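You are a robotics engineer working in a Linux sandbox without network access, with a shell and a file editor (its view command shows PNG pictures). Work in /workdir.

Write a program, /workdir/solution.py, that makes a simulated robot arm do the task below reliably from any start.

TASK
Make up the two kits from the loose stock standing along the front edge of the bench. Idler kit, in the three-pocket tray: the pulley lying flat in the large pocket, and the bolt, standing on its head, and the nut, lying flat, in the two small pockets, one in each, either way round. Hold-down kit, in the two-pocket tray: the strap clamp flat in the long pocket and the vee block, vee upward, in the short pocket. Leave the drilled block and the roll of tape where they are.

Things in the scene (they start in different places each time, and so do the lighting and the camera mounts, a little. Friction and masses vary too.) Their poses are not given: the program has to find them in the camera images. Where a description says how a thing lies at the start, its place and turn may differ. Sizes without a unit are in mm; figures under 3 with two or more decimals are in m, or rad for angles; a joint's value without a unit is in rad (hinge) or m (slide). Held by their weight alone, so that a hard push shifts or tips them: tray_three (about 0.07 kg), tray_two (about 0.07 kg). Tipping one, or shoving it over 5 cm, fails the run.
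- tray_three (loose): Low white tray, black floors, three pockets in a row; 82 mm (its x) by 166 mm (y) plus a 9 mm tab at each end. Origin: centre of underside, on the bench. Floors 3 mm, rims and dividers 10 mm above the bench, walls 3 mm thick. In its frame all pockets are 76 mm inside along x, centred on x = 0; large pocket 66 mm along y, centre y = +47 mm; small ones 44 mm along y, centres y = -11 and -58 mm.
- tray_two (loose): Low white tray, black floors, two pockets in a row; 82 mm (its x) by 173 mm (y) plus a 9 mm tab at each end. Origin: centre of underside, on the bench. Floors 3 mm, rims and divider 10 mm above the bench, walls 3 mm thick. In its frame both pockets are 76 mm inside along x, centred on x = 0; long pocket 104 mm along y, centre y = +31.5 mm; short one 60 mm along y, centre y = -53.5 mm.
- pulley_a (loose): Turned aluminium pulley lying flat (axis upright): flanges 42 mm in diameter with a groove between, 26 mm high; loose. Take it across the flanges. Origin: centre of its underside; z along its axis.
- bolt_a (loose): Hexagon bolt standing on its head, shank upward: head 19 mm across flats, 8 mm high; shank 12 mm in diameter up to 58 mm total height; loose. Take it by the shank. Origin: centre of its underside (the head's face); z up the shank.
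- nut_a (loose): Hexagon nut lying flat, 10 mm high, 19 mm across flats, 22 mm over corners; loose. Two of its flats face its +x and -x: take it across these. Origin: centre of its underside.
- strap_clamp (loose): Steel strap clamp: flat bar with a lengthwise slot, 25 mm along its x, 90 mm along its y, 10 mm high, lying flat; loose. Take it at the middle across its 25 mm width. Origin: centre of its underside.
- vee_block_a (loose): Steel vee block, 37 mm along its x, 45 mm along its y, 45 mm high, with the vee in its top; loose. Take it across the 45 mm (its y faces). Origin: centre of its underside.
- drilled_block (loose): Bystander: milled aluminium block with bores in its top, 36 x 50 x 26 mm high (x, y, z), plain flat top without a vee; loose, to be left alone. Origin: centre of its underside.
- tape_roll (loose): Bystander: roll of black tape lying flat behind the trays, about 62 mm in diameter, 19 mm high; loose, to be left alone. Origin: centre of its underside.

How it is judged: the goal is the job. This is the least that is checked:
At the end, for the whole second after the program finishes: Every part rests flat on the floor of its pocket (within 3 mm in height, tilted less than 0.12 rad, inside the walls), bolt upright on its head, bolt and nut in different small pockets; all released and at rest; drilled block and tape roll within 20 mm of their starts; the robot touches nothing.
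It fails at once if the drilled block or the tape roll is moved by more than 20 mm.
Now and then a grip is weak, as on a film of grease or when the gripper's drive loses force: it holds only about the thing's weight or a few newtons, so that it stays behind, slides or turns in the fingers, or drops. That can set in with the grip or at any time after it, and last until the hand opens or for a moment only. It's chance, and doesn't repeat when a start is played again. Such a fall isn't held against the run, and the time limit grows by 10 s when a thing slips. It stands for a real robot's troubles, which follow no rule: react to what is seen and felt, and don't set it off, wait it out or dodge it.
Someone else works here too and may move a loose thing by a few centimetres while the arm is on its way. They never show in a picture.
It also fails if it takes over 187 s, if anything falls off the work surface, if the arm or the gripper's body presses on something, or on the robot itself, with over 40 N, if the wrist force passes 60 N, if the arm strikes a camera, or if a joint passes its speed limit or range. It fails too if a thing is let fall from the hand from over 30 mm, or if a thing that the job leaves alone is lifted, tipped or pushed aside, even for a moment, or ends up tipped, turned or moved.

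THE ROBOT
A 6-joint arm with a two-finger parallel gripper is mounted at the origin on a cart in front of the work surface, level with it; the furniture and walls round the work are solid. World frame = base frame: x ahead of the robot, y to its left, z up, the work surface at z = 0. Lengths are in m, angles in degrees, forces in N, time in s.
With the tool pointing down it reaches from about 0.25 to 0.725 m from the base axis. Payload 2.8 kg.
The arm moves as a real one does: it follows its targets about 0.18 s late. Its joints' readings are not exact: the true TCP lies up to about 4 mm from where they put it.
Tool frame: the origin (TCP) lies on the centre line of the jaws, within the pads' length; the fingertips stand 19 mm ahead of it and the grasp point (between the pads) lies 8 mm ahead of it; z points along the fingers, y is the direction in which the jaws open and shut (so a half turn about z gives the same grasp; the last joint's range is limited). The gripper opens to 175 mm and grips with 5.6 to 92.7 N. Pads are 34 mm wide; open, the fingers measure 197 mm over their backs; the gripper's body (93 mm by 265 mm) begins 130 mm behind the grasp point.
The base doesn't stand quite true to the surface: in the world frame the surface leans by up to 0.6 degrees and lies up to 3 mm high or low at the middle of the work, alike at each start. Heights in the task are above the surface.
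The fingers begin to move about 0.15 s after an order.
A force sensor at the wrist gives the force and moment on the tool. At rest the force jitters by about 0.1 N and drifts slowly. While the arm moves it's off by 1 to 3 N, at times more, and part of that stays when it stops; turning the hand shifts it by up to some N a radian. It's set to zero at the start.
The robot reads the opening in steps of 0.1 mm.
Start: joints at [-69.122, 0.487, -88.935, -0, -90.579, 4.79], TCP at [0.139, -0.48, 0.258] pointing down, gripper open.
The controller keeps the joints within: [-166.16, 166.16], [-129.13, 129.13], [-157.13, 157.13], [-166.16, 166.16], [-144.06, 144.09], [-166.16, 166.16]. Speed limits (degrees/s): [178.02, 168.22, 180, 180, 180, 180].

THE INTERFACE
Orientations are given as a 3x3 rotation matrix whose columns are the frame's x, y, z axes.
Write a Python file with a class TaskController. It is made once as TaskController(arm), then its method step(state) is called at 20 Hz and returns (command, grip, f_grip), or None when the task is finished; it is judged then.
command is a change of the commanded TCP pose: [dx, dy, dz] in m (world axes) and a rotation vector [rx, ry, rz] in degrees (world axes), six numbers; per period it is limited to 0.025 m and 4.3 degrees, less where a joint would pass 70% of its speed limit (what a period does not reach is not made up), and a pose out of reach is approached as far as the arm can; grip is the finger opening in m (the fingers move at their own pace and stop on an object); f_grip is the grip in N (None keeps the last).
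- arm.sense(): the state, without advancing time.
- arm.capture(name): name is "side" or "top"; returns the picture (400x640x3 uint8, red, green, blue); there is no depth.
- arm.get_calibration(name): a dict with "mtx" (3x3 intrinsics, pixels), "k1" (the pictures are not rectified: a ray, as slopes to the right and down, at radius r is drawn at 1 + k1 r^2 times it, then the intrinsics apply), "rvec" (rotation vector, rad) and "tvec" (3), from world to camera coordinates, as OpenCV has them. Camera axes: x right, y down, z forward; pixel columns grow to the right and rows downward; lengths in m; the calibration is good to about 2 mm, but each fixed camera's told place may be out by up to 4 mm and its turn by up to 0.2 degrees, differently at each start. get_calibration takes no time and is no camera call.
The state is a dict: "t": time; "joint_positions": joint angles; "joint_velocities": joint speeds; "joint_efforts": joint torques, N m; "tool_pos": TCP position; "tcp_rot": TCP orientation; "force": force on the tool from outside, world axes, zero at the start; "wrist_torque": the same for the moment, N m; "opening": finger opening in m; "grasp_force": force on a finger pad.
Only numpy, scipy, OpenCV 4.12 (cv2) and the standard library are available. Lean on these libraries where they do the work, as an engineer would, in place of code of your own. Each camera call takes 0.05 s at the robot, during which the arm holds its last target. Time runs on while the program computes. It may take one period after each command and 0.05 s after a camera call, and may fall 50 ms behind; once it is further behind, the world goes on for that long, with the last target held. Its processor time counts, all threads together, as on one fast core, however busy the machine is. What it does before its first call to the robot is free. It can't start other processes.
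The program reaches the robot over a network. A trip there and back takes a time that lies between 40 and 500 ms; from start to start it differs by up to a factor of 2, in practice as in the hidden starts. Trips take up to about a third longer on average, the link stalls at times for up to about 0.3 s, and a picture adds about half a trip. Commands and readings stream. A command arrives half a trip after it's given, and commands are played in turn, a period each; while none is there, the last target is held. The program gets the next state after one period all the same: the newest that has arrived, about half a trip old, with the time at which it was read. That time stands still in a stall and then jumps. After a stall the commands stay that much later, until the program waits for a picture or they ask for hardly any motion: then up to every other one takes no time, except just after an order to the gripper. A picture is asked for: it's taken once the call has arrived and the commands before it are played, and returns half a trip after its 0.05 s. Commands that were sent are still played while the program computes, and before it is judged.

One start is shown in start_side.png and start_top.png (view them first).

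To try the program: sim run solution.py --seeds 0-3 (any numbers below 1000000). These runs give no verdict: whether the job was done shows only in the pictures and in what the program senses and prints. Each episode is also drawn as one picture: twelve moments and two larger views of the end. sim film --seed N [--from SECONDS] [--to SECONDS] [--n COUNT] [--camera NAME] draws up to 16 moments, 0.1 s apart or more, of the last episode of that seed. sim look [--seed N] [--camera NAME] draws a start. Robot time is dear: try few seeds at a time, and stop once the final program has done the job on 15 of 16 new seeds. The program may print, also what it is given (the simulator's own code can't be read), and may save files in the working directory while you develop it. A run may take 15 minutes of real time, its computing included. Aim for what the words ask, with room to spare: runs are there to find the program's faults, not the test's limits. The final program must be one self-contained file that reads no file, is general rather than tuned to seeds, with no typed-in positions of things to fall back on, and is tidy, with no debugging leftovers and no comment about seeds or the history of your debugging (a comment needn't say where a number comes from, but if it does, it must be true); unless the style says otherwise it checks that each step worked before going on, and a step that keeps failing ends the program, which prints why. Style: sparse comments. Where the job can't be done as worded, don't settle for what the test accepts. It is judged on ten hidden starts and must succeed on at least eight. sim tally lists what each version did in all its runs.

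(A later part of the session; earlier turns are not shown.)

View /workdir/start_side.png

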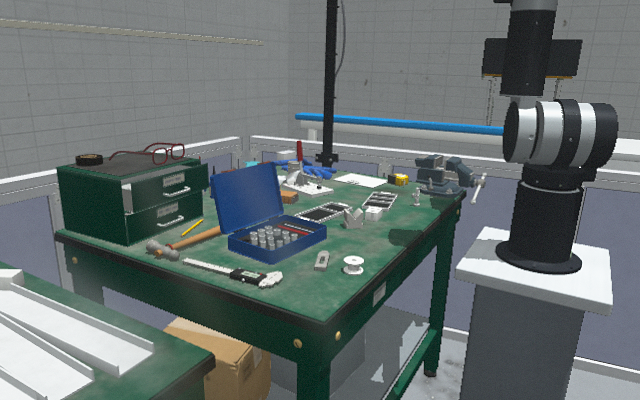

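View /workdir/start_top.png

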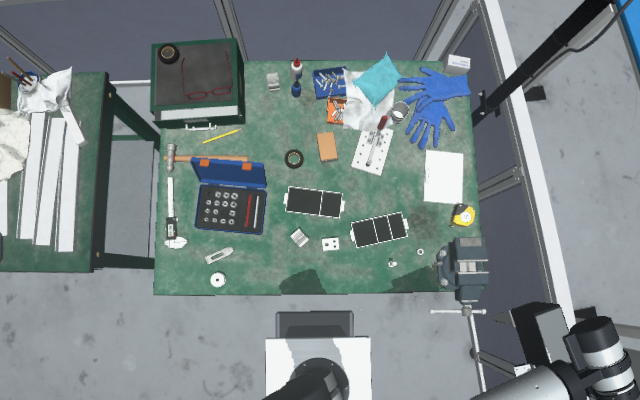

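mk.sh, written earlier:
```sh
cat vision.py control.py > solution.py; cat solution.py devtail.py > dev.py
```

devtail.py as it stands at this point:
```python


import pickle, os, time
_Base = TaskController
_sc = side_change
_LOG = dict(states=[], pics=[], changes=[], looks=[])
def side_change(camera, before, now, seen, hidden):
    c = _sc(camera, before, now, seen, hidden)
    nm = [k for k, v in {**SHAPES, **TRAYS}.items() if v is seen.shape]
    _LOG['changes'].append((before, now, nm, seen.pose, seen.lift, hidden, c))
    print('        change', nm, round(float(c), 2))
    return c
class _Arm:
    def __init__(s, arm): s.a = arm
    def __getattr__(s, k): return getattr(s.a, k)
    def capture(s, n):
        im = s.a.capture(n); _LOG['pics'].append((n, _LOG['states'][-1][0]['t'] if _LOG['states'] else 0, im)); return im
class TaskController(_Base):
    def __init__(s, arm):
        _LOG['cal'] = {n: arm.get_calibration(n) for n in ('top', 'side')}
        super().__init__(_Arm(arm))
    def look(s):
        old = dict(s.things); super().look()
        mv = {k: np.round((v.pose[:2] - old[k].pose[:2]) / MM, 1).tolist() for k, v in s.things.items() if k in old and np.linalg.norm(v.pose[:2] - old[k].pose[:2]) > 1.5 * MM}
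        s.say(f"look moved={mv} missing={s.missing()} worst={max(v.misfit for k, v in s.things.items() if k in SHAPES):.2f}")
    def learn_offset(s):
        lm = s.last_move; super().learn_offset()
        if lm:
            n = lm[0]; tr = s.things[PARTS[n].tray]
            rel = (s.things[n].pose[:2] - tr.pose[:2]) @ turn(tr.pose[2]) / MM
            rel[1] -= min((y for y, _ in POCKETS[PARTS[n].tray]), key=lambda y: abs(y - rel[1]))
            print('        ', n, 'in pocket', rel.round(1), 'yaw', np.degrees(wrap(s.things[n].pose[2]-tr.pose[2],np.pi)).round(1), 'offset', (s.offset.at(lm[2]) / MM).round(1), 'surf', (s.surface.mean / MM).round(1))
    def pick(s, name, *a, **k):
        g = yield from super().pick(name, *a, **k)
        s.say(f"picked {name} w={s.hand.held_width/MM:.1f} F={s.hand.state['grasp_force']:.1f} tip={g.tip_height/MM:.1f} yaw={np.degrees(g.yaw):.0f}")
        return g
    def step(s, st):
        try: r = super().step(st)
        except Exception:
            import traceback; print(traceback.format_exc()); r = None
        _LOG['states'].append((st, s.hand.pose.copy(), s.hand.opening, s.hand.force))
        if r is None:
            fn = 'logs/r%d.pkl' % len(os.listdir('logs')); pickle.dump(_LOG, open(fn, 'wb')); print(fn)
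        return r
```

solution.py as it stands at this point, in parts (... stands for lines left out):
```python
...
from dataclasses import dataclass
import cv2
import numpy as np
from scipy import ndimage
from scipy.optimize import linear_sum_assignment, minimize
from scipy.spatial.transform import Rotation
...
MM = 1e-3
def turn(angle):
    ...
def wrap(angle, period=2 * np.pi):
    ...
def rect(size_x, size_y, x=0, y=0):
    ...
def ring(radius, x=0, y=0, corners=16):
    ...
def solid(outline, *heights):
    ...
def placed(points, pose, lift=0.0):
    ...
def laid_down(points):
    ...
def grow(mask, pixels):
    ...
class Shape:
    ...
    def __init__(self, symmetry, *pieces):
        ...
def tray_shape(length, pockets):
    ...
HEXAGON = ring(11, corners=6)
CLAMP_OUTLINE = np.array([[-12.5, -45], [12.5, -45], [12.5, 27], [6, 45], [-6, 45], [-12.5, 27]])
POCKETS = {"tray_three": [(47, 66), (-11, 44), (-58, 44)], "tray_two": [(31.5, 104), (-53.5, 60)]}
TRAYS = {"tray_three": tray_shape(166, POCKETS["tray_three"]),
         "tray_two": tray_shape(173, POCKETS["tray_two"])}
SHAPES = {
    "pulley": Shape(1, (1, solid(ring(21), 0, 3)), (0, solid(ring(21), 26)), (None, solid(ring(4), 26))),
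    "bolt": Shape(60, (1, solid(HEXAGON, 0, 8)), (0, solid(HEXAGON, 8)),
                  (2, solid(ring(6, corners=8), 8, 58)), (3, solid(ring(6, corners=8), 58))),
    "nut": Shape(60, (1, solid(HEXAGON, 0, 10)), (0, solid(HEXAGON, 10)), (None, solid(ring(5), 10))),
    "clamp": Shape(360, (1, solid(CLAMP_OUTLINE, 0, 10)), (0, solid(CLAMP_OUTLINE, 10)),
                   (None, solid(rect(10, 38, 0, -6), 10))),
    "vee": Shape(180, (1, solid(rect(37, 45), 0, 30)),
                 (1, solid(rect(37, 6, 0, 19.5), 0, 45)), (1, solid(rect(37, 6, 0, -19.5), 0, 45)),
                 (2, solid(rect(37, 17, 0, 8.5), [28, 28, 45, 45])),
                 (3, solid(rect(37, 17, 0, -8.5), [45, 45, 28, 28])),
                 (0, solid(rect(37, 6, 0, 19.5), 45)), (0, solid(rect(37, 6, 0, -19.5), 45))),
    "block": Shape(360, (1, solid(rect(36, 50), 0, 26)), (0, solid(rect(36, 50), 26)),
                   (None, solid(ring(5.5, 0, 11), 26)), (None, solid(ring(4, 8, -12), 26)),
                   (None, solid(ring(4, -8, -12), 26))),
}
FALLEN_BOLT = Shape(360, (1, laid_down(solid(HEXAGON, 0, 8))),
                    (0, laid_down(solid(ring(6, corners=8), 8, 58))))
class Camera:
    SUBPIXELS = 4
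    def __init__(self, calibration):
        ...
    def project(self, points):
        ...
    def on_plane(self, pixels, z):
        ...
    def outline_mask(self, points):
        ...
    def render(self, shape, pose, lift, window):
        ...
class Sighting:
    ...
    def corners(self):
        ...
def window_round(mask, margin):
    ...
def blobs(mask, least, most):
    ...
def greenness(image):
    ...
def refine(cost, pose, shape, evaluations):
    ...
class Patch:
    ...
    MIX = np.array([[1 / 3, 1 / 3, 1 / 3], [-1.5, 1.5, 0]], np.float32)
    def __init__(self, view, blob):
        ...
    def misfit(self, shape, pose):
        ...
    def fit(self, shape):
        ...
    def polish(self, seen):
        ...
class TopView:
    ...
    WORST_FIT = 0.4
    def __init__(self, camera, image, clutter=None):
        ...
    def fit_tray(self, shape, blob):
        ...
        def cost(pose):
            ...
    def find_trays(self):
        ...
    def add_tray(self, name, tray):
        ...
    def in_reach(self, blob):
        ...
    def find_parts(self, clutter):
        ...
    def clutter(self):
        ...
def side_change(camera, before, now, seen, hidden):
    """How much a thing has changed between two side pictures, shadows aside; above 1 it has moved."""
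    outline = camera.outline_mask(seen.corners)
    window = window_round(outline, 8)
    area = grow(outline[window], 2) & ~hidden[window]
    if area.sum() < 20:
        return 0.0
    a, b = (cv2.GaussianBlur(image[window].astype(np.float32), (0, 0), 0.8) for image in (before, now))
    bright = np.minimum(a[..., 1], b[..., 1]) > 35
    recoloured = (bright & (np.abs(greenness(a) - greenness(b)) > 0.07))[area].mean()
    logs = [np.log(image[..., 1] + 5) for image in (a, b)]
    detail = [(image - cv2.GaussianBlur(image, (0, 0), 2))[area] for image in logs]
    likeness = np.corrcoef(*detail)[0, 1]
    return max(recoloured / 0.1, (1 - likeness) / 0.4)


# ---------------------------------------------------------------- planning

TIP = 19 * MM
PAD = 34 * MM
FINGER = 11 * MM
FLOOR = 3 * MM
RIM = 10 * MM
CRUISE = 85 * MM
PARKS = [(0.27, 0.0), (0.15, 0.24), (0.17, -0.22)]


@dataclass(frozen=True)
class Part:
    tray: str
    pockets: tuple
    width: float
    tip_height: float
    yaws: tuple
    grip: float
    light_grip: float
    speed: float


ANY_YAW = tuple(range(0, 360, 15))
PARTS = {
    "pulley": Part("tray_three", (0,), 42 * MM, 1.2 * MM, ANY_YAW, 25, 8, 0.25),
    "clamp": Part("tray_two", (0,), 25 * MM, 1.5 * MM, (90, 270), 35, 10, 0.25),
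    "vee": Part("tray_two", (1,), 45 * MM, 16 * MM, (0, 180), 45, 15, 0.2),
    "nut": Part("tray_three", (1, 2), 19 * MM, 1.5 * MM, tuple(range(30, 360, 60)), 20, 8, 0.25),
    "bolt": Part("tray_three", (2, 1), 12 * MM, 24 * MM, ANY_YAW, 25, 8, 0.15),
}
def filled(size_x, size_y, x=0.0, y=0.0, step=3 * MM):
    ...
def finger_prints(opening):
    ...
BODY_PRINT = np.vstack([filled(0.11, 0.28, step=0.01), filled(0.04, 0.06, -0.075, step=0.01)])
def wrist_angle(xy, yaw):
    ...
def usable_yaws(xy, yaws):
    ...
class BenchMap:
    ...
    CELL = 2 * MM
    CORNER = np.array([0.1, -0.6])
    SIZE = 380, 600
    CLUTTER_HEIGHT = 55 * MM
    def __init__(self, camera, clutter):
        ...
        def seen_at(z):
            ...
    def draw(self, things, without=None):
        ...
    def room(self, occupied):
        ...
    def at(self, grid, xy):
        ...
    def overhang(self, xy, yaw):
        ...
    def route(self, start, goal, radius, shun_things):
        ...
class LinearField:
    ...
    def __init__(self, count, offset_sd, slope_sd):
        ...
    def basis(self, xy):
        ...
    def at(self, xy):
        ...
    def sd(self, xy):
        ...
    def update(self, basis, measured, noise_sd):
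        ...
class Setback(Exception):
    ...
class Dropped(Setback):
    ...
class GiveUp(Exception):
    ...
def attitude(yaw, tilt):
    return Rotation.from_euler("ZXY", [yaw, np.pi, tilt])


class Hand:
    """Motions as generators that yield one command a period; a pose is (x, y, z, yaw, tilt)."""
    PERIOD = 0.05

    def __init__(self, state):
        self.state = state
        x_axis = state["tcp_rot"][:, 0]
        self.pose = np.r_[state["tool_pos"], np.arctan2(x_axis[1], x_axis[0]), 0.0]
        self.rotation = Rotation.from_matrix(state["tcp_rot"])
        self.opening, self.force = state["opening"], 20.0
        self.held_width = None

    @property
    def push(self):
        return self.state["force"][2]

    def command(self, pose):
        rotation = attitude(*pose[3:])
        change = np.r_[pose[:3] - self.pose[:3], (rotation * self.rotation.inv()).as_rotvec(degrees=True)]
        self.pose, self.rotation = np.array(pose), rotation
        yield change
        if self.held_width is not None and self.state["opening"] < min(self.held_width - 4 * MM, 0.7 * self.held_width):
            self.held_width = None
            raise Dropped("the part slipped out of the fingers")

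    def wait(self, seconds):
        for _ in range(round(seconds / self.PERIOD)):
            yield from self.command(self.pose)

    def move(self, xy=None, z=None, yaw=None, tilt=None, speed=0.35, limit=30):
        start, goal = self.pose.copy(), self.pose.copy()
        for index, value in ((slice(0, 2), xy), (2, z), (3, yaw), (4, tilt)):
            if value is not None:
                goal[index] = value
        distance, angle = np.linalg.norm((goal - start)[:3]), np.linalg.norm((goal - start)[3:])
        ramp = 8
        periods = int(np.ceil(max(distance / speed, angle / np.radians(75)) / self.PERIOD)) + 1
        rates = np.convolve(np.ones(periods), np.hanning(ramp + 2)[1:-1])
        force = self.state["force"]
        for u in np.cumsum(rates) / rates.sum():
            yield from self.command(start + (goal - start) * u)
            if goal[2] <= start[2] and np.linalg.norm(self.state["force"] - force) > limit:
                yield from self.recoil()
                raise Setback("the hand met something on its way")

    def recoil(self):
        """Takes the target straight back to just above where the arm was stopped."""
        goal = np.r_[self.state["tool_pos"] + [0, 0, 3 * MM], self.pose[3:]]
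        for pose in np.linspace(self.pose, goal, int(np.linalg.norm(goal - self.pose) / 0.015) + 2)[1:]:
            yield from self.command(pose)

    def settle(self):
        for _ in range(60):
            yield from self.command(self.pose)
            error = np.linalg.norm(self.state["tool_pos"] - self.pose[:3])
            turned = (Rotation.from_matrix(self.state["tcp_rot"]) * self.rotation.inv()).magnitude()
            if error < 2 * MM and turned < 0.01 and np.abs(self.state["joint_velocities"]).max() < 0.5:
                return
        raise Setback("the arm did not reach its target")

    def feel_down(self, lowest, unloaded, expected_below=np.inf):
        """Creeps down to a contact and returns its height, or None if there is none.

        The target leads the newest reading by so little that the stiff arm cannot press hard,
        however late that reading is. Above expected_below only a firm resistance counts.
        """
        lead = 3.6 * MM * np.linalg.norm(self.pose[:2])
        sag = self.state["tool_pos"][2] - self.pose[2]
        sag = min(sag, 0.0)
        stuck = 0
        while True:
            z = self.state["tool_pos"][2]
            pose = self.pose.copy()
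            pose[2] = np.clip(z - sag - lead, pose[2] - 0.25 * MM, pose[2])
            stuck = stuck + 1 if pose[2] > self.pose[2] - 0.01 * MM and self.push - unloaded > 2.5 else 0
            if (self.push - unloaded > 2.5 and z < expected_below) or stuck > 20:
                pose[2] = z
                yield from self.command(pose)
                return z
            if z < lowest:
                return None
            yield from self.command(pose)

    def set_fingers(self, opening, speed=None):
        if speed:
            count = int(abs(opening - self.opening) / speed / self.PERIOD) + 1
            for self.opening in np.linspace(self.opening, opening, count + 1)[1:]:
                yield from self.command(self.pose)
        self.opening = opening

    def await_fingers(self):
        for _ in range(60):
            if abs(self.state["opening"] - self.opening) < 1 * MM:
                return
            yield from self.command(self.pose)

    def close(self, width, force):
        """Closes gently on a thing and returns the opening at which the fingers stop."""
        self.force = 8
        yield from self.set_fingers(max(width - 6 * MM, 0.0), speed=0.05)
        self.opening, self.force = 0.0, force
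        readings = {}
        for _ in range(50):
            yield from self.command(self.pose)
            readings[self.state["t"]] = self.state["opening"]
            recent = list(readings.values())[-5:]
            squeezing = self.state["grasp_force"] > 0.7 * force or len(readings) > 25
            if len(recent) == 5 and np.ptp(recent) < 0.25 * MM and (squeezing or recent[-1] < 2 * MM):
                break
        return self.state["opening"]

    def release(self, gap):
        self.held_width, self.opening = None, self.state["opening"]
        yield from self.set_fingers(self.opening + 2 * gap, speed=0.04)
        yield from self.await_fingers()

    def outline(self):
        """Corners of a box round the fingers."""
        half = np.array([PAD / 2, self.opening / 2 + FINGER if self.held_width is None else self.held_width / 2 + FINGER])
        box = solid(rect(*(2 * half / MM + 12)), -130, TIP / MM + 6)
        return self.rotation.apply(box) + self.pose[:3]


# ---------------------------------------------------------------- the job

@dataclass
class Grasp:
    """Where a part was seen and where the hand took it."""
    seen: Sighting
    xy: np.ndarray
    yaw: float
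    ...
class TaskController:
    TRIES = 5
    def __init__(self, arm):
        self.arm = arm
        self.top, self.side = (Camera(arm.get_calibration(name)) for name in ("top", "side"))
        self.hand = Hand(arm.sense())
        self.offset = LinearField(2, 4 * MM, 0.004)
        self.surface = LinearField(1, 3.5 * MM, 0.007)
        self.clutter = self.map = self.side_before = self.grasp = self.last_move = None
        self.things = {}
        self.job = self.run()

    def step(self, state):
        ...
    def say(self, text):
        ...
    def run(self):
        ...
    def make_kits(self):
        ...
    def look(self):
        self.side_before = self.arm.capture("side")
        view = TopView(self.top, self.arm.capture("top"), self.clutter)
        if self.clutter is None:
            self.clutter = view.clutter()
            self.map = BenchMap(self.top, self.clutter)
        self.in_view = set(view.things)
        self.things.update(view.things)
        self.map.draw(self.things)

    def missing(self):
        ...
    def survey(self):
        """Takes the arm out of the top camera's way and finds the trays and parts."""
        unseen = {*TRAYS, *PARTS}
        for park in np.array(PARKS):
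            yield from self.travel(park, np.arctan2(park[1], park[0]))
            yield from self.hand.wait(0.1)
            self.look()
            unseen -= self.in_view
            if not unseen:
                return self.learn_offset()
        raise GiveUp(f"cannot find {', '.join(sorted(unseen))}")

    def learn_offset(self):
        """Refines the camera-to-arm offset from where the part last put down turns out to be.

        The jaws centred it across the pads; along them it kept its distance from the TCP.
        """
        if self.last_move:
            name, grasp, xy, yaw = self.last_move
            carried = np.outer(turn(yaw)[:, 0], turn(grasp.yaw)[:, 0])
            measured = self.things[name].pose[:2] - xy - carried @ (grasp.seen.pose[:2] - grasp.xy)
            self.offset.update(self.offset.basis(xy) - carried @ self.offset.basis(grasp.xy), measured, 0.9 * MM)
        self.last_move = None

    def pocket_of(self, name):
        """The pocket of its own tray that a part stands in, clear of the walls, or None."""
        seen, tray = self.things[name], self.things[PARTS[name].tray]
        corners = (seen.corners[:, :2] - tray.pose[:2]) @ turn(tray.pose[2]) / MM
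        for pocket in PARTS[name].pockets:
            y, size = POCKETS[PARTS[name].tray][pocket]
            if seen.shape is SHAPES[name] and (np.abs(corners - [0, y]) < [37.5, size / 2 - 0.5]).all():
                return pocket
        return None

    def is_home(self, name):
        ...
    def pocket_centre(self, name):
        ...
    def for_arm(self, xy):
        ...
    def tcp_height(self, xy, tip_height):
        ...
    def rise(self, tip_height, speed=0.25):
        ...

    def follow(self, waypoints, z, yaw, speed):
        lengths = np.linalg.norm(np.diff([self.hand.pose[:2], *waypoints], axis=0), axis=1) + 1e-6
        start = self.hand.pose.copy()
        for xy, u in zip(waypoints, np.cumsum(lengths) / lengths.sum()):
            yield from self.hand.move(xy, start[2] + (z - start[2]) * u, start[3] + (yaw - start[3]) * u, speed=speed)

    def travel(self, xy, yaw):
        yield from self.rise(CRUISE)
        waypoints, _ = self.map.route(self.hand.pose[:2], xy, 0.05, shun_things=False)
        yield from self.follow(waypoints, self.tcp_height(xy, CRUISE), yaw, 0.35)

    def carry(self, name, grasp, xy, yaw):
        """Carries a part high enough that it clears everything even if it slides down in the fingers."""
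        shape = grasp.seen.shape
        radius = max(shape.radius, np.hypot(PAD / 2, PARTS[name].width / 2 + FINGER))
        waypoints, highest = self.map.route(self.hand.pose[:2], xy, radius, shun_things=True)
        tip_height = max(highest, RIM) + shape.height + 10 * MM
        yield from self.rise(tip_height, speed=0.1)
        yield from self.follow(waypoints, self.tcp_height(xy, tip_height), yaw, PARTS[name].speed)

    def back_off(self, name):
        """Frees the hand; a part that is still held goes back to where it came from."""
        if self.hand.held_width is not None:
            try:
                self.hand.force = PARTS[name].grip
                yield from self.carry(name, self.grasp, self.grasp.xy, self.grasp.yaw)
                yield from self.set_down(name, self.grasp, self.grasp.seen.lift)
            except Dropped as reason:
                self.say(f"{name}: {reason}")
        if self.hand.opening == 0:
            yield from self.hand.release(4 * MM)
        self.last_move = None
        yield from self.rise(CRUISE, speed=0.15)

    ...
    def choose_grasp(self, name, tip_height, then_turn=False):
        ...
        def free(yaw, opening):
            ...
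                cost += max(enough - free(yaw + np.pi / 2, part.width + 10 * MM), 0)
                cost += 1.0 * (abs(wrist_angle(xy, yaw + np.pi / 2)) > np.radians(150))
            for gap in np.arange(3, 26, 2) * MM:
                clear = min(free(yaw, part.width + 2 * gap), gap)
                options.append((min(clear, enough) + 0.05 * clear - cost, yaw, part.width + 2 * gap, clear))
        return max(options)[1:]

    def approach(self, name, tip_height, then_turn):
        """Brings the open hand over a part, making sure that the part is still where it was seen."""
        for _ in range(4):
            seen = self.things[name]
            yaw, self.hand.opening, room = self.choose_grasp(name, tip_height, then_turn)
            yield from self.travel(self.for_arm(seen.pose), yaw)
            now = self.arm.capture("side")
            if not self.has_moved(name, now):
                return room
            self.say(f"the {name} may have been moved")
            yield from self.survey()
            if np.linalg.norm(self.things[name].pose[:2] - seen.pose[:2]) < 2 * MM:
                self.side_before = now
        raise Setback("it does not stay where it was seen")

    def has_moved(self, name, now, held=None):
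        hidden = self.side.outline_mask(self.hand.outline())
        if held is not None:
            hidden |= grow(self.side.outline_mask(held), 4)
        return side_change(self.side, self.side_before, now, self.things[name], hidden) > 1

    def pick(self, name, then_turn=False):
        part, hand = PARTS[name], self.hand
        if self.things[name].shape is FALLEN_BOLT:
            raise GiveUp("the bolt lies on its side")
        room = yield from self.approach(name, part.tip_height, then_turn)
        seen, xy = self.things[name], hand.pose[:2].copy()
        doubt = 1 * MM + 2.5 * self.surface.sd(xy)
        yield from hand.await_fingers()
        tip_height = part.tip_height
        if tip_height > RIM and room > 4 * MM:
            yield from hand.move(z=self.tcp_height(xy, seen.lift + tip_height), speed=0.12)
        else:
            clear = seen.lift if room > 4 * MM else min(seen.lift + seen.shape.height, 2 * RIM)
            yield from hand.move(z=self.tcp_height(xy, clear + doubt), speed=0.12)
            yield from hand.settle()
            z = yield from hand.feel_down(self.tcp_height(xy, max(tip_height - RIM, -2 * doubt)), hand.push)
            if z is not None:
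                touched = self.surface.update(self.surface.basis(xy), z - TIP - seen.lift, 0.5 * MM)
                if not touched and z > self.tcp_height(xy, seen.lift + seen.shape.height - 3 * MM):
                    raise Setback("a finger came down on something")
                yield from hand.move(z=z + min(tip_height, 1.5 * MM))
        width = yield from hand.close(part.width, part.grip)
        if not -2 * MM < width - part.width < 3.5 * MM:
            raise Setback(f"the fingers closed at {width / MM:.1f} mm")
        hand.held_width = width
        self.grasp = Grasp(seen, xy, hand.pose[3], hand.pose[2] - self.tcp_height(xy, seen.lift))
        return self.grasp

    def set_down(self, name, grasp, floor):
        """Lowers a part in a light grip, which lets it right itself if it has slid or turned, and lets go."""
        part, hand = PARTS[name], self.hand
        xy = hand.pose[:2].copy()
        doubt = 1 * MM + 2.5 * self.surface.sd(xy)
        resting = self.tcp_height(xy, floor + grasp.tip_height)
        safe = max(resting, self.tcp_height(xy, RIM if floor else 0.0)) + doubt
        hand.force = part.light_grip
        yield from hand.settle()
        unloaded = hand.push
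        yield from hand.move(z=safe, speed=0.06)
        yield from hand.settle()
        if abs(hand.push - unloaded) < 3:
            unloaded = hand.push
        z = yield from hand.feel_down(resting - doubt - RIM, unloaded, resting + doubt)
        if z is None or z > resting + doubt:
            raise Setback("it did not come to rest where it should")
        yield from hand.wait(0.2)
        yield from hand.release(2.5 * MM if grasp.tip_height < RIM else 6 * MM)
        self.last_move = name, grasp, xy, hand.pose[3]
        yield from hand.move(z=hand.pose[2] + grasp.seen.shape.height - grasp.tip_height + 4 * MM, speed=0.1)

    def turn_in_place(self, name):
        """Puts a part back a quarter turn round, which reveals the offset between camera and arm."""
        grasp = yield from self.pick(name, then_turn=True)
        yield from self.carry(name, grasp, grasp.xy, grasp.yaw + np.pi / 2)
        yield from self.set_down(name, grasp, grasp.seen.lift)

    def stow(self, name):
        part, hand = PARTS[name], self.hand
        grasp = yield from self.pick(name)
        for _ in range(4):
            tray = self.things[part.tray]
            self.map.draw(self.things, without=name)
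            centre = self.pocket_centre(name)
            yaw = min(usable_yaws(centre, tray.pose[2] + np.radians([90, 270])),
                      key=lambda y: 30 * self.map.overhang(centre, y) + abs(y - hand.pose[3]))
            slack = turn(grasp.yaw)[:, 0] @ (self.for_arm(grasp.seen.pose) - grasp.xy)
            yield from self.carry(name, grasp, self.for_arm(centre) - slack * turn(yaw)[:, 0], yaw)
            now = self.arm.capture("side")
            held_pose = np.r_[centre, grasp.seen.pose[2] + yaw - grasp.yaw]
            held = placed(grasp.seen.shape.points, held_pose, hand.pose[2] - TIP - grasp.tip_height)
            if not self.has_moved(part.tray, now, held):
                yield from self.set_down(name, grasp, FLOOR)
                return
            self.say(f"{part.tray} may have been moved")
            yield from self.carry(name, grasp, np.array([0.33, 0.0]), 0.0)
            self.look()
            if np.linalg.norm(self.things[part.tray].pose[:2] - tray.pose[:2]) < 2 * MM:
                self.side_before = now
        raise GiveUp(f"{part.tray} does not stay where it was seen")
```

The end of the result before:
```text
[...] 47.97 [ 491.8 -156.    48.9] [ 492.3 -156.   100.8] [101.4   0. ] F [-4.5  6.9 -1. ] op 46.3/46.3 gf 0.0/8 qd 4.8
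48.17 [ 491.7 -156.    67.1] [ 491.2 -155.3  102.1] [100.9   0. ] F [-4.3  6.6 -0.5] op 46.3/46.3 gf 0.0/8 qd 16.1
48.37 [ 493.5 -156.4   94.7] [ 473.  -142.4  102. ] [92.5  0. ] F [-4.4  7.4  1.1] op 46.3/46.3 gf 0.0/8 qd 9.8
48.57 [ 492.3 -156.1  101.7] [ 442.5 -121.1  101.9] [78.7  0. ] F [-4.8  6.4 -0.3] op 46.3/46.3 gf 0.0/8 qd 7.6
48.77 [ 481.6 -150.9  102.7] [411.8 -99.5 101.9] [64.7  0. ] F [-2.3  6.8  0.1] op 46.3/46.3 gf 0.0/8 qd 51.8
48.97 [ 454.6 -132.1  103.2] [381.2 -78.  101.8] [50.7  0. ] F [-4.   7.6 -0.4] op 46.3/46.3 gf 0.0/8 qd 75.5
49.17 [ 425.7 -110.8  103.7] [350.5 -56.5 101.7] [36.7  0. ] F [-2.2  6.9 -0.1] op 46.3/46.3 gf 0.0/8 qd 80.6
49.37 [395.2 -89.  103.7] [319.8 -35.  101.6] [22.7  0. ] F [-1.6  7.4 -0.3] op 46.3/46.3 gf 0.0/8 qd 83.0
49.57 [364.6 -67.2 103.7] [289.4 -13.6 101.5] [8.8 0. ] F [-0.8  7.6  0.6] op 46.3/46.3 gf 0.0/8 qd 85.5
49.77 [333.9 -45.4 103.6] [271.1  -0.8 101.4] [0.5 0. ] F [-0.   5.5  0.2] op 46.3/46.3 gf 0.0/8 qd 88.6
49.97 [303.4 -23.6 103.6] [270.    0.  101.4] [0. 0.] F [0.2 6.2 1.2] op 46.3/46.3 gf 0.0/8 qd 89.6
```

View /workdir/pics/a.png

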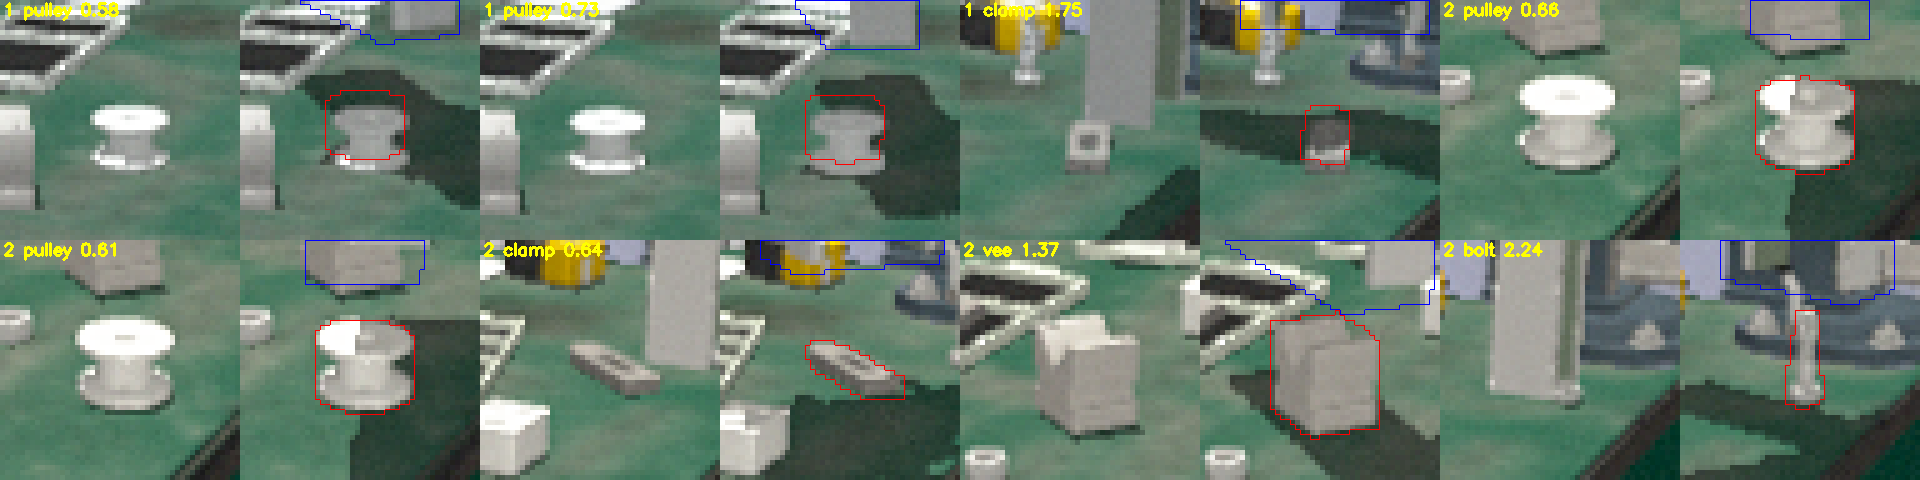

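```bash
cd /workdir; cat > ch2.py <<'E'
import pickle,sys,numpy as np,cv2
from solution import *
def stats(camera,before,now,seen,hidden):
    outline = camera.outline_mask(seen.corners)
    window = window_round(outline, 10)
    area = grow(outline[window], 3) & ~hidden[window]
    a, b = (cv2.GaussianBlur(image[window].astype(np.float32), (0, 0), 0.8) for image in (before, now))
    ga,gb=(cv2.GaussianBlur(greenness(i[window]),(0,0),.8) for i in (before,now))
    bright = np.minimum(a[..., 1], b[..., 1]) > 30
    out=[(bright & (np.abs(ga - gb) > t))[area].mean() for t in (.04,.06,.08)]
    out.append(np.corrcoef(ga[area&bright],gb[area&bright])[0,1])
    la,lb=(np.log(i[...,1]+5) for i in (a,b))
    out.append((lb-la>.2)[area].mean())
    return np.round(out,2)
for r in sys.argv[1:]:
    L=pickle.load(open(f'logs/r{r}.pkl','rb')); cam=Camera(L['cal']['side'])
    for before,now,nm,pose,lift,hidden,c in L['changes']:
        if not nm: continue
        s=Sighting({**SHAPES,**TRAYS}[nm[0]],pose,lift,0)
        print(r,'%-10s %.2f'%(nm[0],c),stats(cam,before,now,s,hidden),stats(cam,before,np.roll(now,2,0),s,hidden),stats(cam,before,np.roll(now,5,1),s,hidden))
E
python3 ch2.py 1 2
```

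```text
1 pulley     0.58 [0.   0.   0.   0.99 0.  ] [0.49 0.29 0.18 0.79 0.01] [0.47 0.35 0.29 0.62 0.03]
1 pulley     0.73 [0.01 0.   0.   0.99 0.  ] [0.47 0.28 0.18 0.78 0.  ] [0.51 0.43 0.36 0.55 0.04]
1 tray_three 0.18 [0.04 0.01 0.01 0.98 0.  ] [0.4  0.26 0.18 0.75 0.23] [0.28 0.15 0.1  0.81 0.1 ]
1 clamp      1.75 [0.22 0.19 0.18 0.74 0.  ] [0.49 0.38 0.3  0.56 0.03] [0.66 0.58 0.51 0.08 0.02]
1 clamp      0.04 [0. 0. 0. 1. 0.] [0.29 0.17 0.13 0.83 0.17] [0.55 0.42 0.4  0.12 0.14]
1 tray_two   0.12 [0.04 0.   0.   0.96 0.  ] [0.18 0.11 0.07 0.74 0.19] [0.24 0.16 0.13 0.44 0.15]
1 vee        0.31 [0. 0. 0. 1. 0.] [0.25 0.17 0.12 0.87 0.1 ] [0.36 0.28 0.24 0.3  0.06]
1 tray_two   0.20 [0.01 0.   0.   0.98 0.  ] [0.27 0.19 0.13 0.75 0.18] [0.3  0.21 0.16 0.61 0.13]
2 pulley     0.66 [0.   0.   0.   0.99 0.  ] [0.42 0.3  0.22 0.74 0.09] [0.44 0.36 0.29 0.56 0.09]
2 pulley     0.61 [0. 0. 0. 1. 0.] [0.39 0.28 0.2  0.75 0.09] [0.44 0.36 0.31 0.55 0.07]
2 tray_three 0.18 [0.   0.   0.   0.99 0.  ] [0.35 0.2  0.11 0.55 0.27] [0.3  0.2  0.12 0.73 0.13]
2 clamp      0.64 [0.06 0.03 0.02 0.96 0.  ] [0.57 0.46 0.37 0.56 0.11] [0.56 0.42 0.35 0.42 0.08]
2 tray_two   0.17 [0.03 0.01 0.   0.98 0.  ] [0.3  0.17 0.09 0.84 0.22] [0.29 0.18 0.12 0.76 0.18]
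2 vee        1.37 [0.   0.   0.   0.99 0.  ] [0.3  0.22 0.17 0.74 0.06] [0.43 0.34 0.28 0.51 0.03]
2 vee        0.01 [0. 0. 0. 1. 0.] [0.3  0.22 0.16 0.75 0.14] [0.45 0.35 0.28 0.49 0.17]
2 tray_two   0.23 [0.02 0.01 0.   0.99 0.  ] [0.36 0.22 0.12 0.85 0.2 ] [0.33 0.19 0.13 0.8  0.16]
2 nut        0.44 [0. 0. 0. 1. 0.] [0.43 0.22 0.16 0.77 0.03] [0.62 0.49 0.39 0.35 0.09]
2 tray_three 0.38 [0.   0.   0.   0.99 0.  ] [0.34 0.22 0.11 0.6  0.14] [0.32 0.22 0.15 0.7  0.11]
2 bolt       2.24 [0.3  0.24 0.18 0.72 0.09] [0.45 0.36 0.29 0.63 0.12] [0.57 0.45 0.35 0.15 0.15]
2 bolt       0.02 [0. 0. 0. 1. 0.] [0.27 0.2  0.12 0.87 0.16] [0.3  0.24 0.21 0.49 0.22]
2 tray_three 0.31 [0.01 0.   0.   0.99 0.  ] [0.38 0.24 0.15 0.57 0.16] [0.33 0.21 0.13 0.71 0.11]
```

```bash
cd /workdir; python3 - <<'E'
import re
def between(s,a,b,new):
    i=s.index(a); j=s.index(b,i) if b else len(s); return s[:i]+new+s[j:]
s=open('vision.py').read()
s=between(s,'def side_change(',None,'''def side_change(camera, before, now, seen, hidden):
    """The share of a thing's picture that has changed colour, which a shadow does not bring about."""
    outline = camera.outline_mask(seen.corners)
    window = window_round(outline, 8)
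    lit = np.minimum(before[window][..., 1], now[window][..., 1]) > 25
    area = grow(outline[window], 3) & lit & ~hidden[window]
    if area.sum() < 30:
        return 0.0
    change = cv2.GaussianBlur(greenness(now[window]) - greenness(before[window]), (0, 0), 0.9)
    return (np.abs(change[area]) > 0.05).mean()
''')
open('vision.py','w').write(s)
s=open('control.py').read()
s=between(s,'    def feel_down(','    def set_fingers','''    def feel_down(self, lowest, unloaded, expected_below=np.inf):
        """Creeps down to a contact and returns its height, or None if there is none.

        The target leads the newest reading by so little that the stiff arm cannot press hard,
        however late that reading is. Above expected_below only a lasting resistance counts.
        """
        give = np.linalg.norm(self.pose[:2]) / 5600  # m per N
        stuck = 0
        while True:
            z, pose = self.state["tool_pos"][2], self.pose.copy()
            target = max(z - 28 * give, min(z - 19 * give, expected_below))
            pose[2] = np.clip(target, pose[2] - 0.4 * MM, pose[2])
            touching = self.push - unloaded > 2.5
            stuck = stuck + 1 if touching and pose[2] > self.pose[2] - 0.02 * MM else 0
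            if (touching and z < expected_below) or stuck > 14:
                pose[2] = z
                yield from self.command(pose)
                return z
            if z < lowest:
                return None
            yield from self.command(pose)

    def ease_off(self, height):
        """Rises a little from a contact, first by more, since the joints stick."""
        z, pose = self.pose[2], self.pose.copy()
        for lift in [height + 2.5 * MM] * 5 + [height] * 3:
            pose[2] = z + lift
            yield from self.command(pose)

''')
s=s.replace('''    def settle(self):
        for _ in range(60):
            yield from self.command(self.pose)
            error = np.linalg.norm(self.state["tool_pos"] - self.pose[:3])
            turned = (Rotation.from_matrix(self.state["tcp_rot"]) * self.rotation.inv()).magnitude()
            if error < 2 * MM and turned < 0.01 and np.abs(self.state["joint_velocities"]).max() < 0.5:
                return
''','''    def settle(self, unloaded=np.inf):
        """Waits until the arm rests at its target, or on something."""
        for _ in range(60):
            yield from self.command(self.pose)
            error = np.linalg.norm(self.state["tool_pos"] - self.pose[:3])
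            turned = (Rotation.from_matrix(self.state["tcp_rot"]) * self.rotation.inv()).magnitude()
            arrived = error < 2.5 * MM or (error < 8 * MM and self.push - unloaded > 5)
            if arrived and turned < 0.01 and np.abs(self.state["joint_velocities"]).max() < 1.0:
                return
''')
s=s.replace("self.force = 8\n","self.force = LIGHT_GRIP\n").replace("speed=0.05)\n        self.opening, self.force","speed=0.06)\n        self.opening, self.force")
s=s.replace("CRUISE = 85 * MM\n","CRUISE = 85 * MM\nPARKED = 150 * MM\nLIGHT_GRIP = 6.0\n").replace("    light_grip: float\n","")
s=s.replace('''1.2 * MM, ANY_YAW, 25, 8, 0.25''','''1.8 * MM, ANY_YAW, 25, 0.25''').replace("1.5 * MM, (90, 270), 35, 10,","2.2 * MM, (90, 270), 35,").replace("45, 15, 0.2","45, 0.25").replace("1.5 * MM, tuple(range(30, 360, 60)), 20, 8,","2.2 * MM, tuple(range(30, 360, 60)), 20,").replace("25, 8, 0.15","25, 0.18")
s=s.replace("LinearField(1, 3.5 * MM, 0.007)","LinearField(1, 3 * MM, 0.005)")
s=s.replace("yield from self.travel(park, np.arctan2(park[1], park[0]))","yield from self.travel(park, np.arctan2(park[1], park[0]), PARKED)")
s=s.replace('''    def travel(self, xy, yaw):''','''    def travel(self, xy, yaw, tip_height=CRUISE):''').replace("self.tcp_height(xy, CRUISE), yaw, 0.35)","self.tcp_height(xy, tip_height), yaw, 0.35)")
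s=s.replace('''        self.side_before = self.arm.capture("side")
''','''        self.side_before = self.side_view()
''')
s=between(s,'    def approach(','class_end' if 0 else '    def turn_in_place','''    def approach(self, name, tip_height, then_turn):
        """Brings the open hand over a part, making sure that things are still where they were seen."""
        for _ in range(4):
            yaw, self.hand.opening, room = self.choose_grasp(name, tip_height, then_turn)
            yield from self.travel(self.for_arm(self.things[name].pose), yaw)
            if not (yield from self.look_again_if_moved(self.survey)):
                return room
        raise Setback("things do not stay where they were seen")

    def pick(self, name, then_turn=False):
        part, hand = PARTS[name], self.hand
        if self.things[name].shape is FALLEN_BOLT:
            raise GiveUp("the bolt lies on its side")
        room = yield from self.approach(name, part.tip_height, then_turn)
        seen, xy = self.things[name], hand.pose[:2].copy()
        doubt = self.height_doubt(xy)
        yield from hand.await_fingers()
        if part.tip_height > doubt and room > 4 * MM:
            yield from hand.move(z=self.tcp_height(xy, seen.lift + part.tip_height), speed=0.12)
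        else:
            clear = seen.lift if room > 4 * MM else min(seen.lift + seen.shape.height, 2 * RIM)
            yield from hand.move(z=self.tcp_height(xy, max(clear + doubt, part.tip_height)), speed=0.12)
            yield from hand.settle()
            z = yield from hand.feel_down(self.tcp_height(xy, part.tip_height - 2 * MM - 2 * doubt), hand.push)
            if z is not None:
                touched = self.surface.update(self.surface.basis(xy), z - TIP - seen.lift, 0.5 * MM)
                if not touched and z > self.tcp_height(xy, seen.lift + seen.shape.height - 3 * MM):
                    raise Setback("a finger came down on something")
                yield from hand.ease_off(min(part.tip_height, 2.2 * MM))
        width = yield from hand.close(part.width, part.grip)
        if not -2 * MM < width - part.width < 3.5 * MM:
            raise Setback(f"the fingers closed at {width / MM:.1f} mm")
        hand.held_width = width
        self.grasp = Grasp(name, seen, xy, hand.pose[3], hand.state["tool_pos"][2] - self.tcp_height(xy, seen.lift))
        return self.grasp

    def set_down(self, grasp, floor):
        """Lowers a part in a light grip, which lets it right itself if it has slid or turned, and lets go."""
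        hand = self.hand
        xy = hand.pose[:2].copy()
        doubt = self.height_doubt(xy)
        resting = self.tcp_height(xy, floor + grasp.tip_height)
        safe = max(resting + doubt + 1 * MM, self.tcp_height(xy, RIM + doubt if floor else 0.0))
        hand.force = LIGHT_GRIP
        yield from hand.settle()
        unloaded = hand.push
        yield from hand.move(z=safe, speed=0.06)
        yield from hand.settle(unloaded)
        if abs(hand.push - unloaded) < 2:
            unloaded = hand.push
        z = yield from hand.feel_down(resting - doubt - RIM, unloaded, resting + doubt)
        if z is None:
            raise Setback("it met nothing to rest on")
        if abs(z - resting) < doubt:
            self.surface.update(self.surface.basis(xy), z - TIP - floor - grasp.tip_height, 1 * MM)
        yield from hand.wait(0.1)
        yield from hand.release(3 * MM if grasp.tip_height < RIM else 7 * MM)
        self.last_move = grasp, xy, hand.pose[3]
        yield from hand.move(z=self.tcp_height(xy, floor + grasp.seen.shape.height + 4 * MM), speed=0.1)

''')
s=between(s,'    def turn_in_place',None,'''    def turn_in_place(self, name):
        """Puts a part back a quarter turn round, which reveals the offset between camera and arm."""
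        grasp = yield from self.pick(name, then_turn=True)
        yield from self.carry(grasp, grasp.xy, grasp.yaw + np.pi / 2)
        yield from self.set_down(grasp, grasp.seen.lift)

    def stow(self, name):
        grasp = yield from self.pick(name)

        def look_past_part():
            yield from self.carry(grasp, np.array([0.3, 0.0]), 0.0)
            self.look()

        for _ in range(4):
            self.map.draw(self.things, without=name)
            centre = self.pocket_centre(name)
            yaw = min(usable_yaws(centre, self.things[PARTS[name].tray].pose[2] + np.radians([90, 270])),
                      key=lambda y: 30 * self.map.overhang(centre, y) + abs(y - self.hand.pose[3]))
            slack = turn(grasp.yaw)[:, 0] @ (self.for_arm(grasp.seen.pose) - grasp.xy)
            yield from self.carry(grasp, self.for_arm(centre) - slack * turn(yaw)[:, 0], yaw)
            if not (yield from self.look_again_if_moved(look_past_part)):
                return (yield from self.set_down(grasp, FLOOR))
        raise Setback("things do not stay where they were seen")
''')
s=s.replace('''    def pocket_of(''','''    def side_view(self):
        """A side picture, and its pixels that show the hand or what it holds, there or where it stood."""
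        hidden = self.side.outline_mask(self.hand.outline())
        if self.hand.held_width is not None:
            seen, pose = self.grasp.seen, self.hand.pose
            held = placed(seen.shape.points, np.r_[pose[:2], seen.pose[2] + pose[3] - self.grasp.yaw],
                          pose[2] - TIP - self.grasp.tip_height)
            hidden |= grow(self.side.outline_mask(held) | self.side.outline_mask(seen.corners), 5)
        return self.arm.capture("side"), hidden

    def look_again_if_moved(self, look):
        """Checks the things round the hand in the side camera; if one seems moved, looks and returns True."""
        (before, hidden_before), (now, hidden) = self.side_before, self.side_view()
        held = self.hand.held_width is not None and self.grasp.name
        near = {name: seen for name, seen in self.things.items() if name != held
                and np.linalg.norm(seen.pose[:2] - self.hand.pose[:2]) < seen.shape.radius + 0.08}
        moved = [name for name, seen in near.items()
                 if side_change(self.side, before, now, seen, hidden | hidden_before) > 0.08]
        if moved:
            self.say(f"looking again for {', '.join(moved)}")
            yield from look()
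            if all(np.linalg.norm(self.things[name].pose[:2] - near[name].pose[:2]) < 2 * MM for name in moved):
                self.side_before = now, hidden
        return bool(moved)

    def pocket_of(''')
s=s.replace('''    def rise(''','''    def height_doubt(self, xy):
        return 0.7 * MM + 2.5 * self.surface.sd(xy)

    def rise(''')
s=s.replace("    seen: Sighting\n    xy:","    name: str\n    seen: Sighting\n    xy:")
s=s.replace("name, grasp, xy, yaw = self.last_move","grasp, xy, yaw = self.last_move").replace("measured = self.things[name].pose","measured = self.things[grasp.name].pose")
s=s.replace("def carry(self, name, grasp, xy, yaw):","def carry(self, grasp, xy, yaw):").replace("        shape = grasp.seen.shape\n","        part, shape = PARTS[grasp.name], grasp.seen.shape\n").replace("PAD / 2, PARTS[name].width / 2","PAD / 2, part.width / 2").replace("yaw, PARTS[name].speed)","yaw, part.speed)")
s=s.replace("                self.hand.force = PARTS[name].grip\n","").replace("        yield from self.rise(tip_height, speed=0.1)","        self.hand.force = part.grip\n        yield from self.rise(tip_height, speed=0.1)")
s=s.replace("self.carry(name, self.grasp","self.carry(self.grasp").replace("self.set_down(name, self.grasp","self.set_down(self.grasp")
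open('control.py','w').write(s)
s=open('devtail.py').read()
s=s.replace("n = lm[0];","n = lm[0].name;").replace("lm[2]","lm[1]").replace("    print('        change'","    if c > .03: print('        change'")
open('devtail.py','w').write(s)
E
sh mk.sh; time sim run dev.py --seeds 2-5
```

```text
seed 2: ran (111.0 s, 2.98 s of it while the program computed)
  peaks (forces smoothed over 0.04 s; joint_speed as a share of its limit): {'wrist_N': 15.81, 'joint_speed': 0.55}; upsets: ['pulley_a was moved 19 mm at 4.1 s']
  printed:
       0.0 s  look moved={} missing=[] worst=0.13
            change ['pulley'] 0.45
       4.4 s  looking again for pulley
       6.1 s  look moved={'pulley': [16.7, -8.8]} missing=[] worst=0.13
      17.0 s  picked pulley w=41.2 F=25.0 tip=2.0 yaw=-6
      26.6 s  look moved={'pulley': [4.6, -4.8]} missing=[] worst=0.13
             pulley in pocket [-229.4  123.3] yaw -73.2 offset [ 4.8 -0. ] surf [-2.8  0.5 -1.9]
      34.1 s  picked pulley w=41.1 F=25.0 tip=2.0 yaw=7
      45.9 s  look moved={'pulley': [204.2, -162.5]} missing=[] worst=0.13
             pulley in pocket [ 0.1 -1. ] yaw 39.3 offset [ 4.6 -0.5] surf [-3.4 -1.5 -0.6]
      54.9 s  picked clamp w=24.8 F=35.0 tip=2.6 yaw=125
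      63.9 s  look moved={'clamp': [86.7, -117.1]} missing=[] worst=0.11
             clamp in pocket [-1.  -1.4] yaw -0.4 offset [ 3.3 -1.3] surf [-3.1 -2.2 -1.7]
      69.1 s  picked vee w=44.8 F=44.9 tip=16.3 yaw=-22
      79.2 s  look moved={'vee': [139.5, -29.2]} missing=[] worst=0.11
             vee in pocket [0.2 0.7] yaw 89.9 offset [ 3.2 -1.2] surf [-3.2 -2.2 -1.5]
      84.4 s  picked nut w=18.6 F=20.0 tip=2.5 yaw=44
      93.9 s  look moved={'nut': [118.6, -71.9]} missing=[] worst=0.11
             nut in pocket [ 0.3 -0.8] yaw 53.9 offset [ 4.2 -1. ] surf [-3.2 -2.9 -1.6]
      99.0 s  picked bolt w=11.3 F=25.0 tip=24.3 yaw=52
     108.1 s  look moved={'bolt': [78.6, -17.5]} missing=[] worst=0.06
             bolt in pocket [-0.2 -0.5] yaw -63.7 offset [ 4.1 -1.1] surf [-3.2 -3.1 -1.6]
     108.1 s  both kits are made up
    logs/r3.pkl
seed 3: ran (129.84 s, 2.81 s of it while the program computed)
  peaks (forces smoothed over 0.04 s; joint_speed as a share of its limit): {'wrist_N': 17.14, 'joint_speed': 0.6}; upsets: ['pulley_a was moved 25 mm at 3.0 s']
  printed:
       0.0 s  look moved={} missing=[] worst=0.06
            change ['pulley'] 0.41
       4.3 s  looking again for pulley
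       5.9 s  look moved={'pulley': [-12.8, 21.7]} missing=[] worst=0.06
      17.9 s  picked pulley w=41.0 F=25.0 tip=2.0 yaw=49
      29.0 s  look moved={'pulley': [-1.0, -3.0]} missing=[] worst=0.06
             pulley in pocket [ -8.7 205.1] yaw 89.2 offset [ 1.1 -4.3] surf [-2.8  0.4 -0. ]
      36.9 s  picked pulley w=41.1 F=25.0 tip=2.0 yaw=46
      48.0 s  look moved={'pulley': [16.1, -205.9]} missing=[] worst=0.06
             pulley in pocket [-0.5 -1.1] yaw 85.5 offset [ 1.  -5.1] surf [-2.8  0.5 -0.4]
            change ['clamp'] 0.03
      56.3 s  picked clamp w=24.8 F=35.0 tip=2.5 yaw=-60
      68.2 s  look moved={'clamp': [273.2, 306.2]} missing=[] worst=0.06
             clamp in pocket [-0.6 -1.5] yaw -0.2 offset [ 0.8 -5.1] surf [-3.  -2.7 -1.4]
      73.9 s  picked vee w=44.8 F=45.0 tip=16.3 yaw=99
      86.7 s  look moved={'vee': [192.1, -389.0]} missing=[] worst=0.06
             vee in pocket [0. 0.] yaw 89.1 offset [ 0.7 -5.1] surf [-3.1 -3.  -1.4]
            change ['nut'] 0.13
      89.3 s  looking again for nut
      91.3 s  look moved={} missing=[] worst=0.06
      96.8 s  picked nut w=18.8 F=20.0 tip=2.6 yaw=74
     108.3 s  look moved={'nut': [-89.3, -346.5]} missing=[] worst=0.06
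             nut in pocket [-0.  -0.6] yaw 47.4 offset [ 0.7 -5.1] surf [-3.1 -2.9 -1.4]
     114.2 s  picked bolt w=11.3 F=25.0 tip=24.3 yaw=7
     126.7 s  look moved={'bolt': [19.3, -536.6]} missing=[] worst=0.07
             bolt in pocket [-0.3  0.4] yaw -69.5 offset [ 0.4 -5. ] surf [-3.1 -2.9 -1.4]
     126.7 s  both kits are made up
    logs/r4.pkl
seed 4: ran (122.46 s, 3.47 s of it while the program computed)
  peaks (forces smoothed over 0.04 s; joint_speed as a share of its limit): {'wrist_N': 15.42, 'joint_speed': 0.62}
  printed:
       0.0 s  look moved={} missing=[] worst=0.07
      13.8 s  picked pulley w=41.1 F=25.0 tip=2.0 yaw=-1
      23.8 s  look moved={'pulley': [-1.2, 1.2]} missing=[] worst=0.07
             pulley in pocket [-298.   209.3] yaw 19.3 offset [-1.1  0. ] surf [-2.6  0.7 -2.4]
      31.9 s  picked pulley w=41.1 F=25.0 tip=2.0 yaw=8
      45.2 s  look moved={'pulley': [249.4, -263.0]} missing=[] worst=0.07
             pulley in pocket [-2.4 -1.9] yaw -74.7 offset [-4.  -1.5] surf [-3.4 -1.5 -0.7]
      53.0 s  picked clamp w=24.8 F=35.0 tip=2.5 yaw=48
      62.8 s  look moved={'clamp': [44.9, -206.1]} missing=[] worst=0.07
             clamp in pocket [-1.3  1.4] yaw -0.4 offset [-5.  -0.7] surf [-3.3 -1.8 -1.1]
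            change ['bolt'] 0.07
            change ['vee'] 0.05
      68.7 s  picked vee w=44.8 F=45.0 tip=16.3 yaw=111
      78.8 s  look moved={'vee': [167.3, 2.8]} missing=[] worst=0.08
             vee in pocket [-0.3 -0.3] yaw 89.4 offset [-5.5 -0.7] surf [-3.3 -1.8 -1.1]
      84.2 s  picked nut w=18.3 F=20.0 tip=2.5 yaw=38
      93.9 s  look moved={'nut': [99.3, 7.2]} missing=[] worst=0.06
             nut in pocket [-0.2 -0.3] yaw -56.9 offset [-4.6 -1.6] surf [-3.3 -2.3 -1.2]
     100.1 s  picked bolt w=11.9 F=2.3 tip=24.3 yaw=40
     101.1 s  bolt: the part slipped out of the fingers
     103.5 s  look moved={} missing=[] worst=0.06
            change ['bolt'] 0.05
     108.9 s  picked bolt w=11.3 F=25.0 tip=24.3 yaw=52
     119.5 s  look moved={'bolt': [247.2, 171.2]} missing=[] worst=0.04
             bolt in pocket [ 0.2 -0.4] yaw -14.6 offset [-4.7 -1.5] surf [-3.4 -3.  -1.1]
     119.5 s  both kits are made up
    logs/r5.pkl
seed 5: ran (156.84 s, 4.29 s of it while the program computed)
  peaks (forces smoothed over 0.04 s; joint_speed as a share of its limit): {'wrist_N': 17.09, 'joint_speed': 0.52}
  printed:
       0.0 s  look moved={} missing=[] worst=0.12
      13.6 s  picked pulley w=41.2 F=25.0 tip=2.0 yaw=51
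      24.7 s  look moved={} missing=[] worst=0.12
             pulley in pocket [ 42.6 145.1] yaw -83.8 offset [-0.3 -1.2] surf [-3.3 -0.2 -0.5]
      32.8 s  picked pulley w=41.1 F=25.0 tip=2.0 yaw=61
      43.8 s  look moved={'pulley': [-57.2, -139.5]} missing=[] worst=0.12
             pulley in pocket [-0.6  0.5] yaw 51.6 offset [-0.5 -0.8] surf [-3.2 -0.7 -1.6]
      53.0 s  picked clamp w=24.8 F=35.0 tip=2.5 yaw=-25
      64.5 s  look moved={'clamp': [238.0, -178.0]} missing=[] worst=0.13
             clamp in pocket [-0.4  0.1] yaw -0.3 offset [-0.5 -0.9] surf [-3.2 -2.2 -0.9]
      71.0 s  picked vee w=44.8 F=45.0 tip=16.3 yaw=109
      80.8 s  look moved={'vee': [49.6, 117.5]} missing=[] worst=0.13
             vee in pocket [ 0.  -0.5] yaw 89.9 offset [-0.6 -0.9] surf [-3.2 -2.4 -0.8]
      86.4 s  picked nut w=18.3 F=20.0 tip=2.5 yaw=49
      98.2 s  look moved={'nut': [7.6, -156.0]} missing=[] worst=0.12
             nut in pocket [ 0.1 -1. ] yaw -56.2 offset [-0.6 -1.1] surf [-3.2 -2.4 -0.9]
            change ['bolt'] 0.05
     105.2 s  bolt: the fingers closed at 0.4 mm
     109.2 s  look moved={} missing=[] worst=0.13
     116.4 s  bolt: the fingers closed at 0.4 mm
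     120.4 s  look moved={} missing=[] worst=0.13
     127.5 s  bolt: the fingers closed at 0.4 mm
     131.4 s  look moved={} missing=[] worst=0.14
     138.4 s  bolt: the fingers closed at 0.4 mm
     142.4 s  look moved={} missing=[] worst=0.13
            change ['bolt'] 0.03
     149.4 s  bolt: the fingers closed at 0.4 mm
     153.4 s  look moved={} missing=[] worst=0.13
     153.4 s  stopped: the bolt is not in its pocket after 5 tries
    logs/r6.pkl
seed 2 drawn, picture: /workdir/pics/film_27_2.png
seed 3 drawn, picture: /workdir/pics/film_27_3.png
seed 4 drawn, picture: /workdir/pics/film_27_4.png
seed 5 drawn, picture: /workdir/pics/film_27_5.png
4 run

real	6m14.236s
user	0m0.046s
sys	0m0.012s
```

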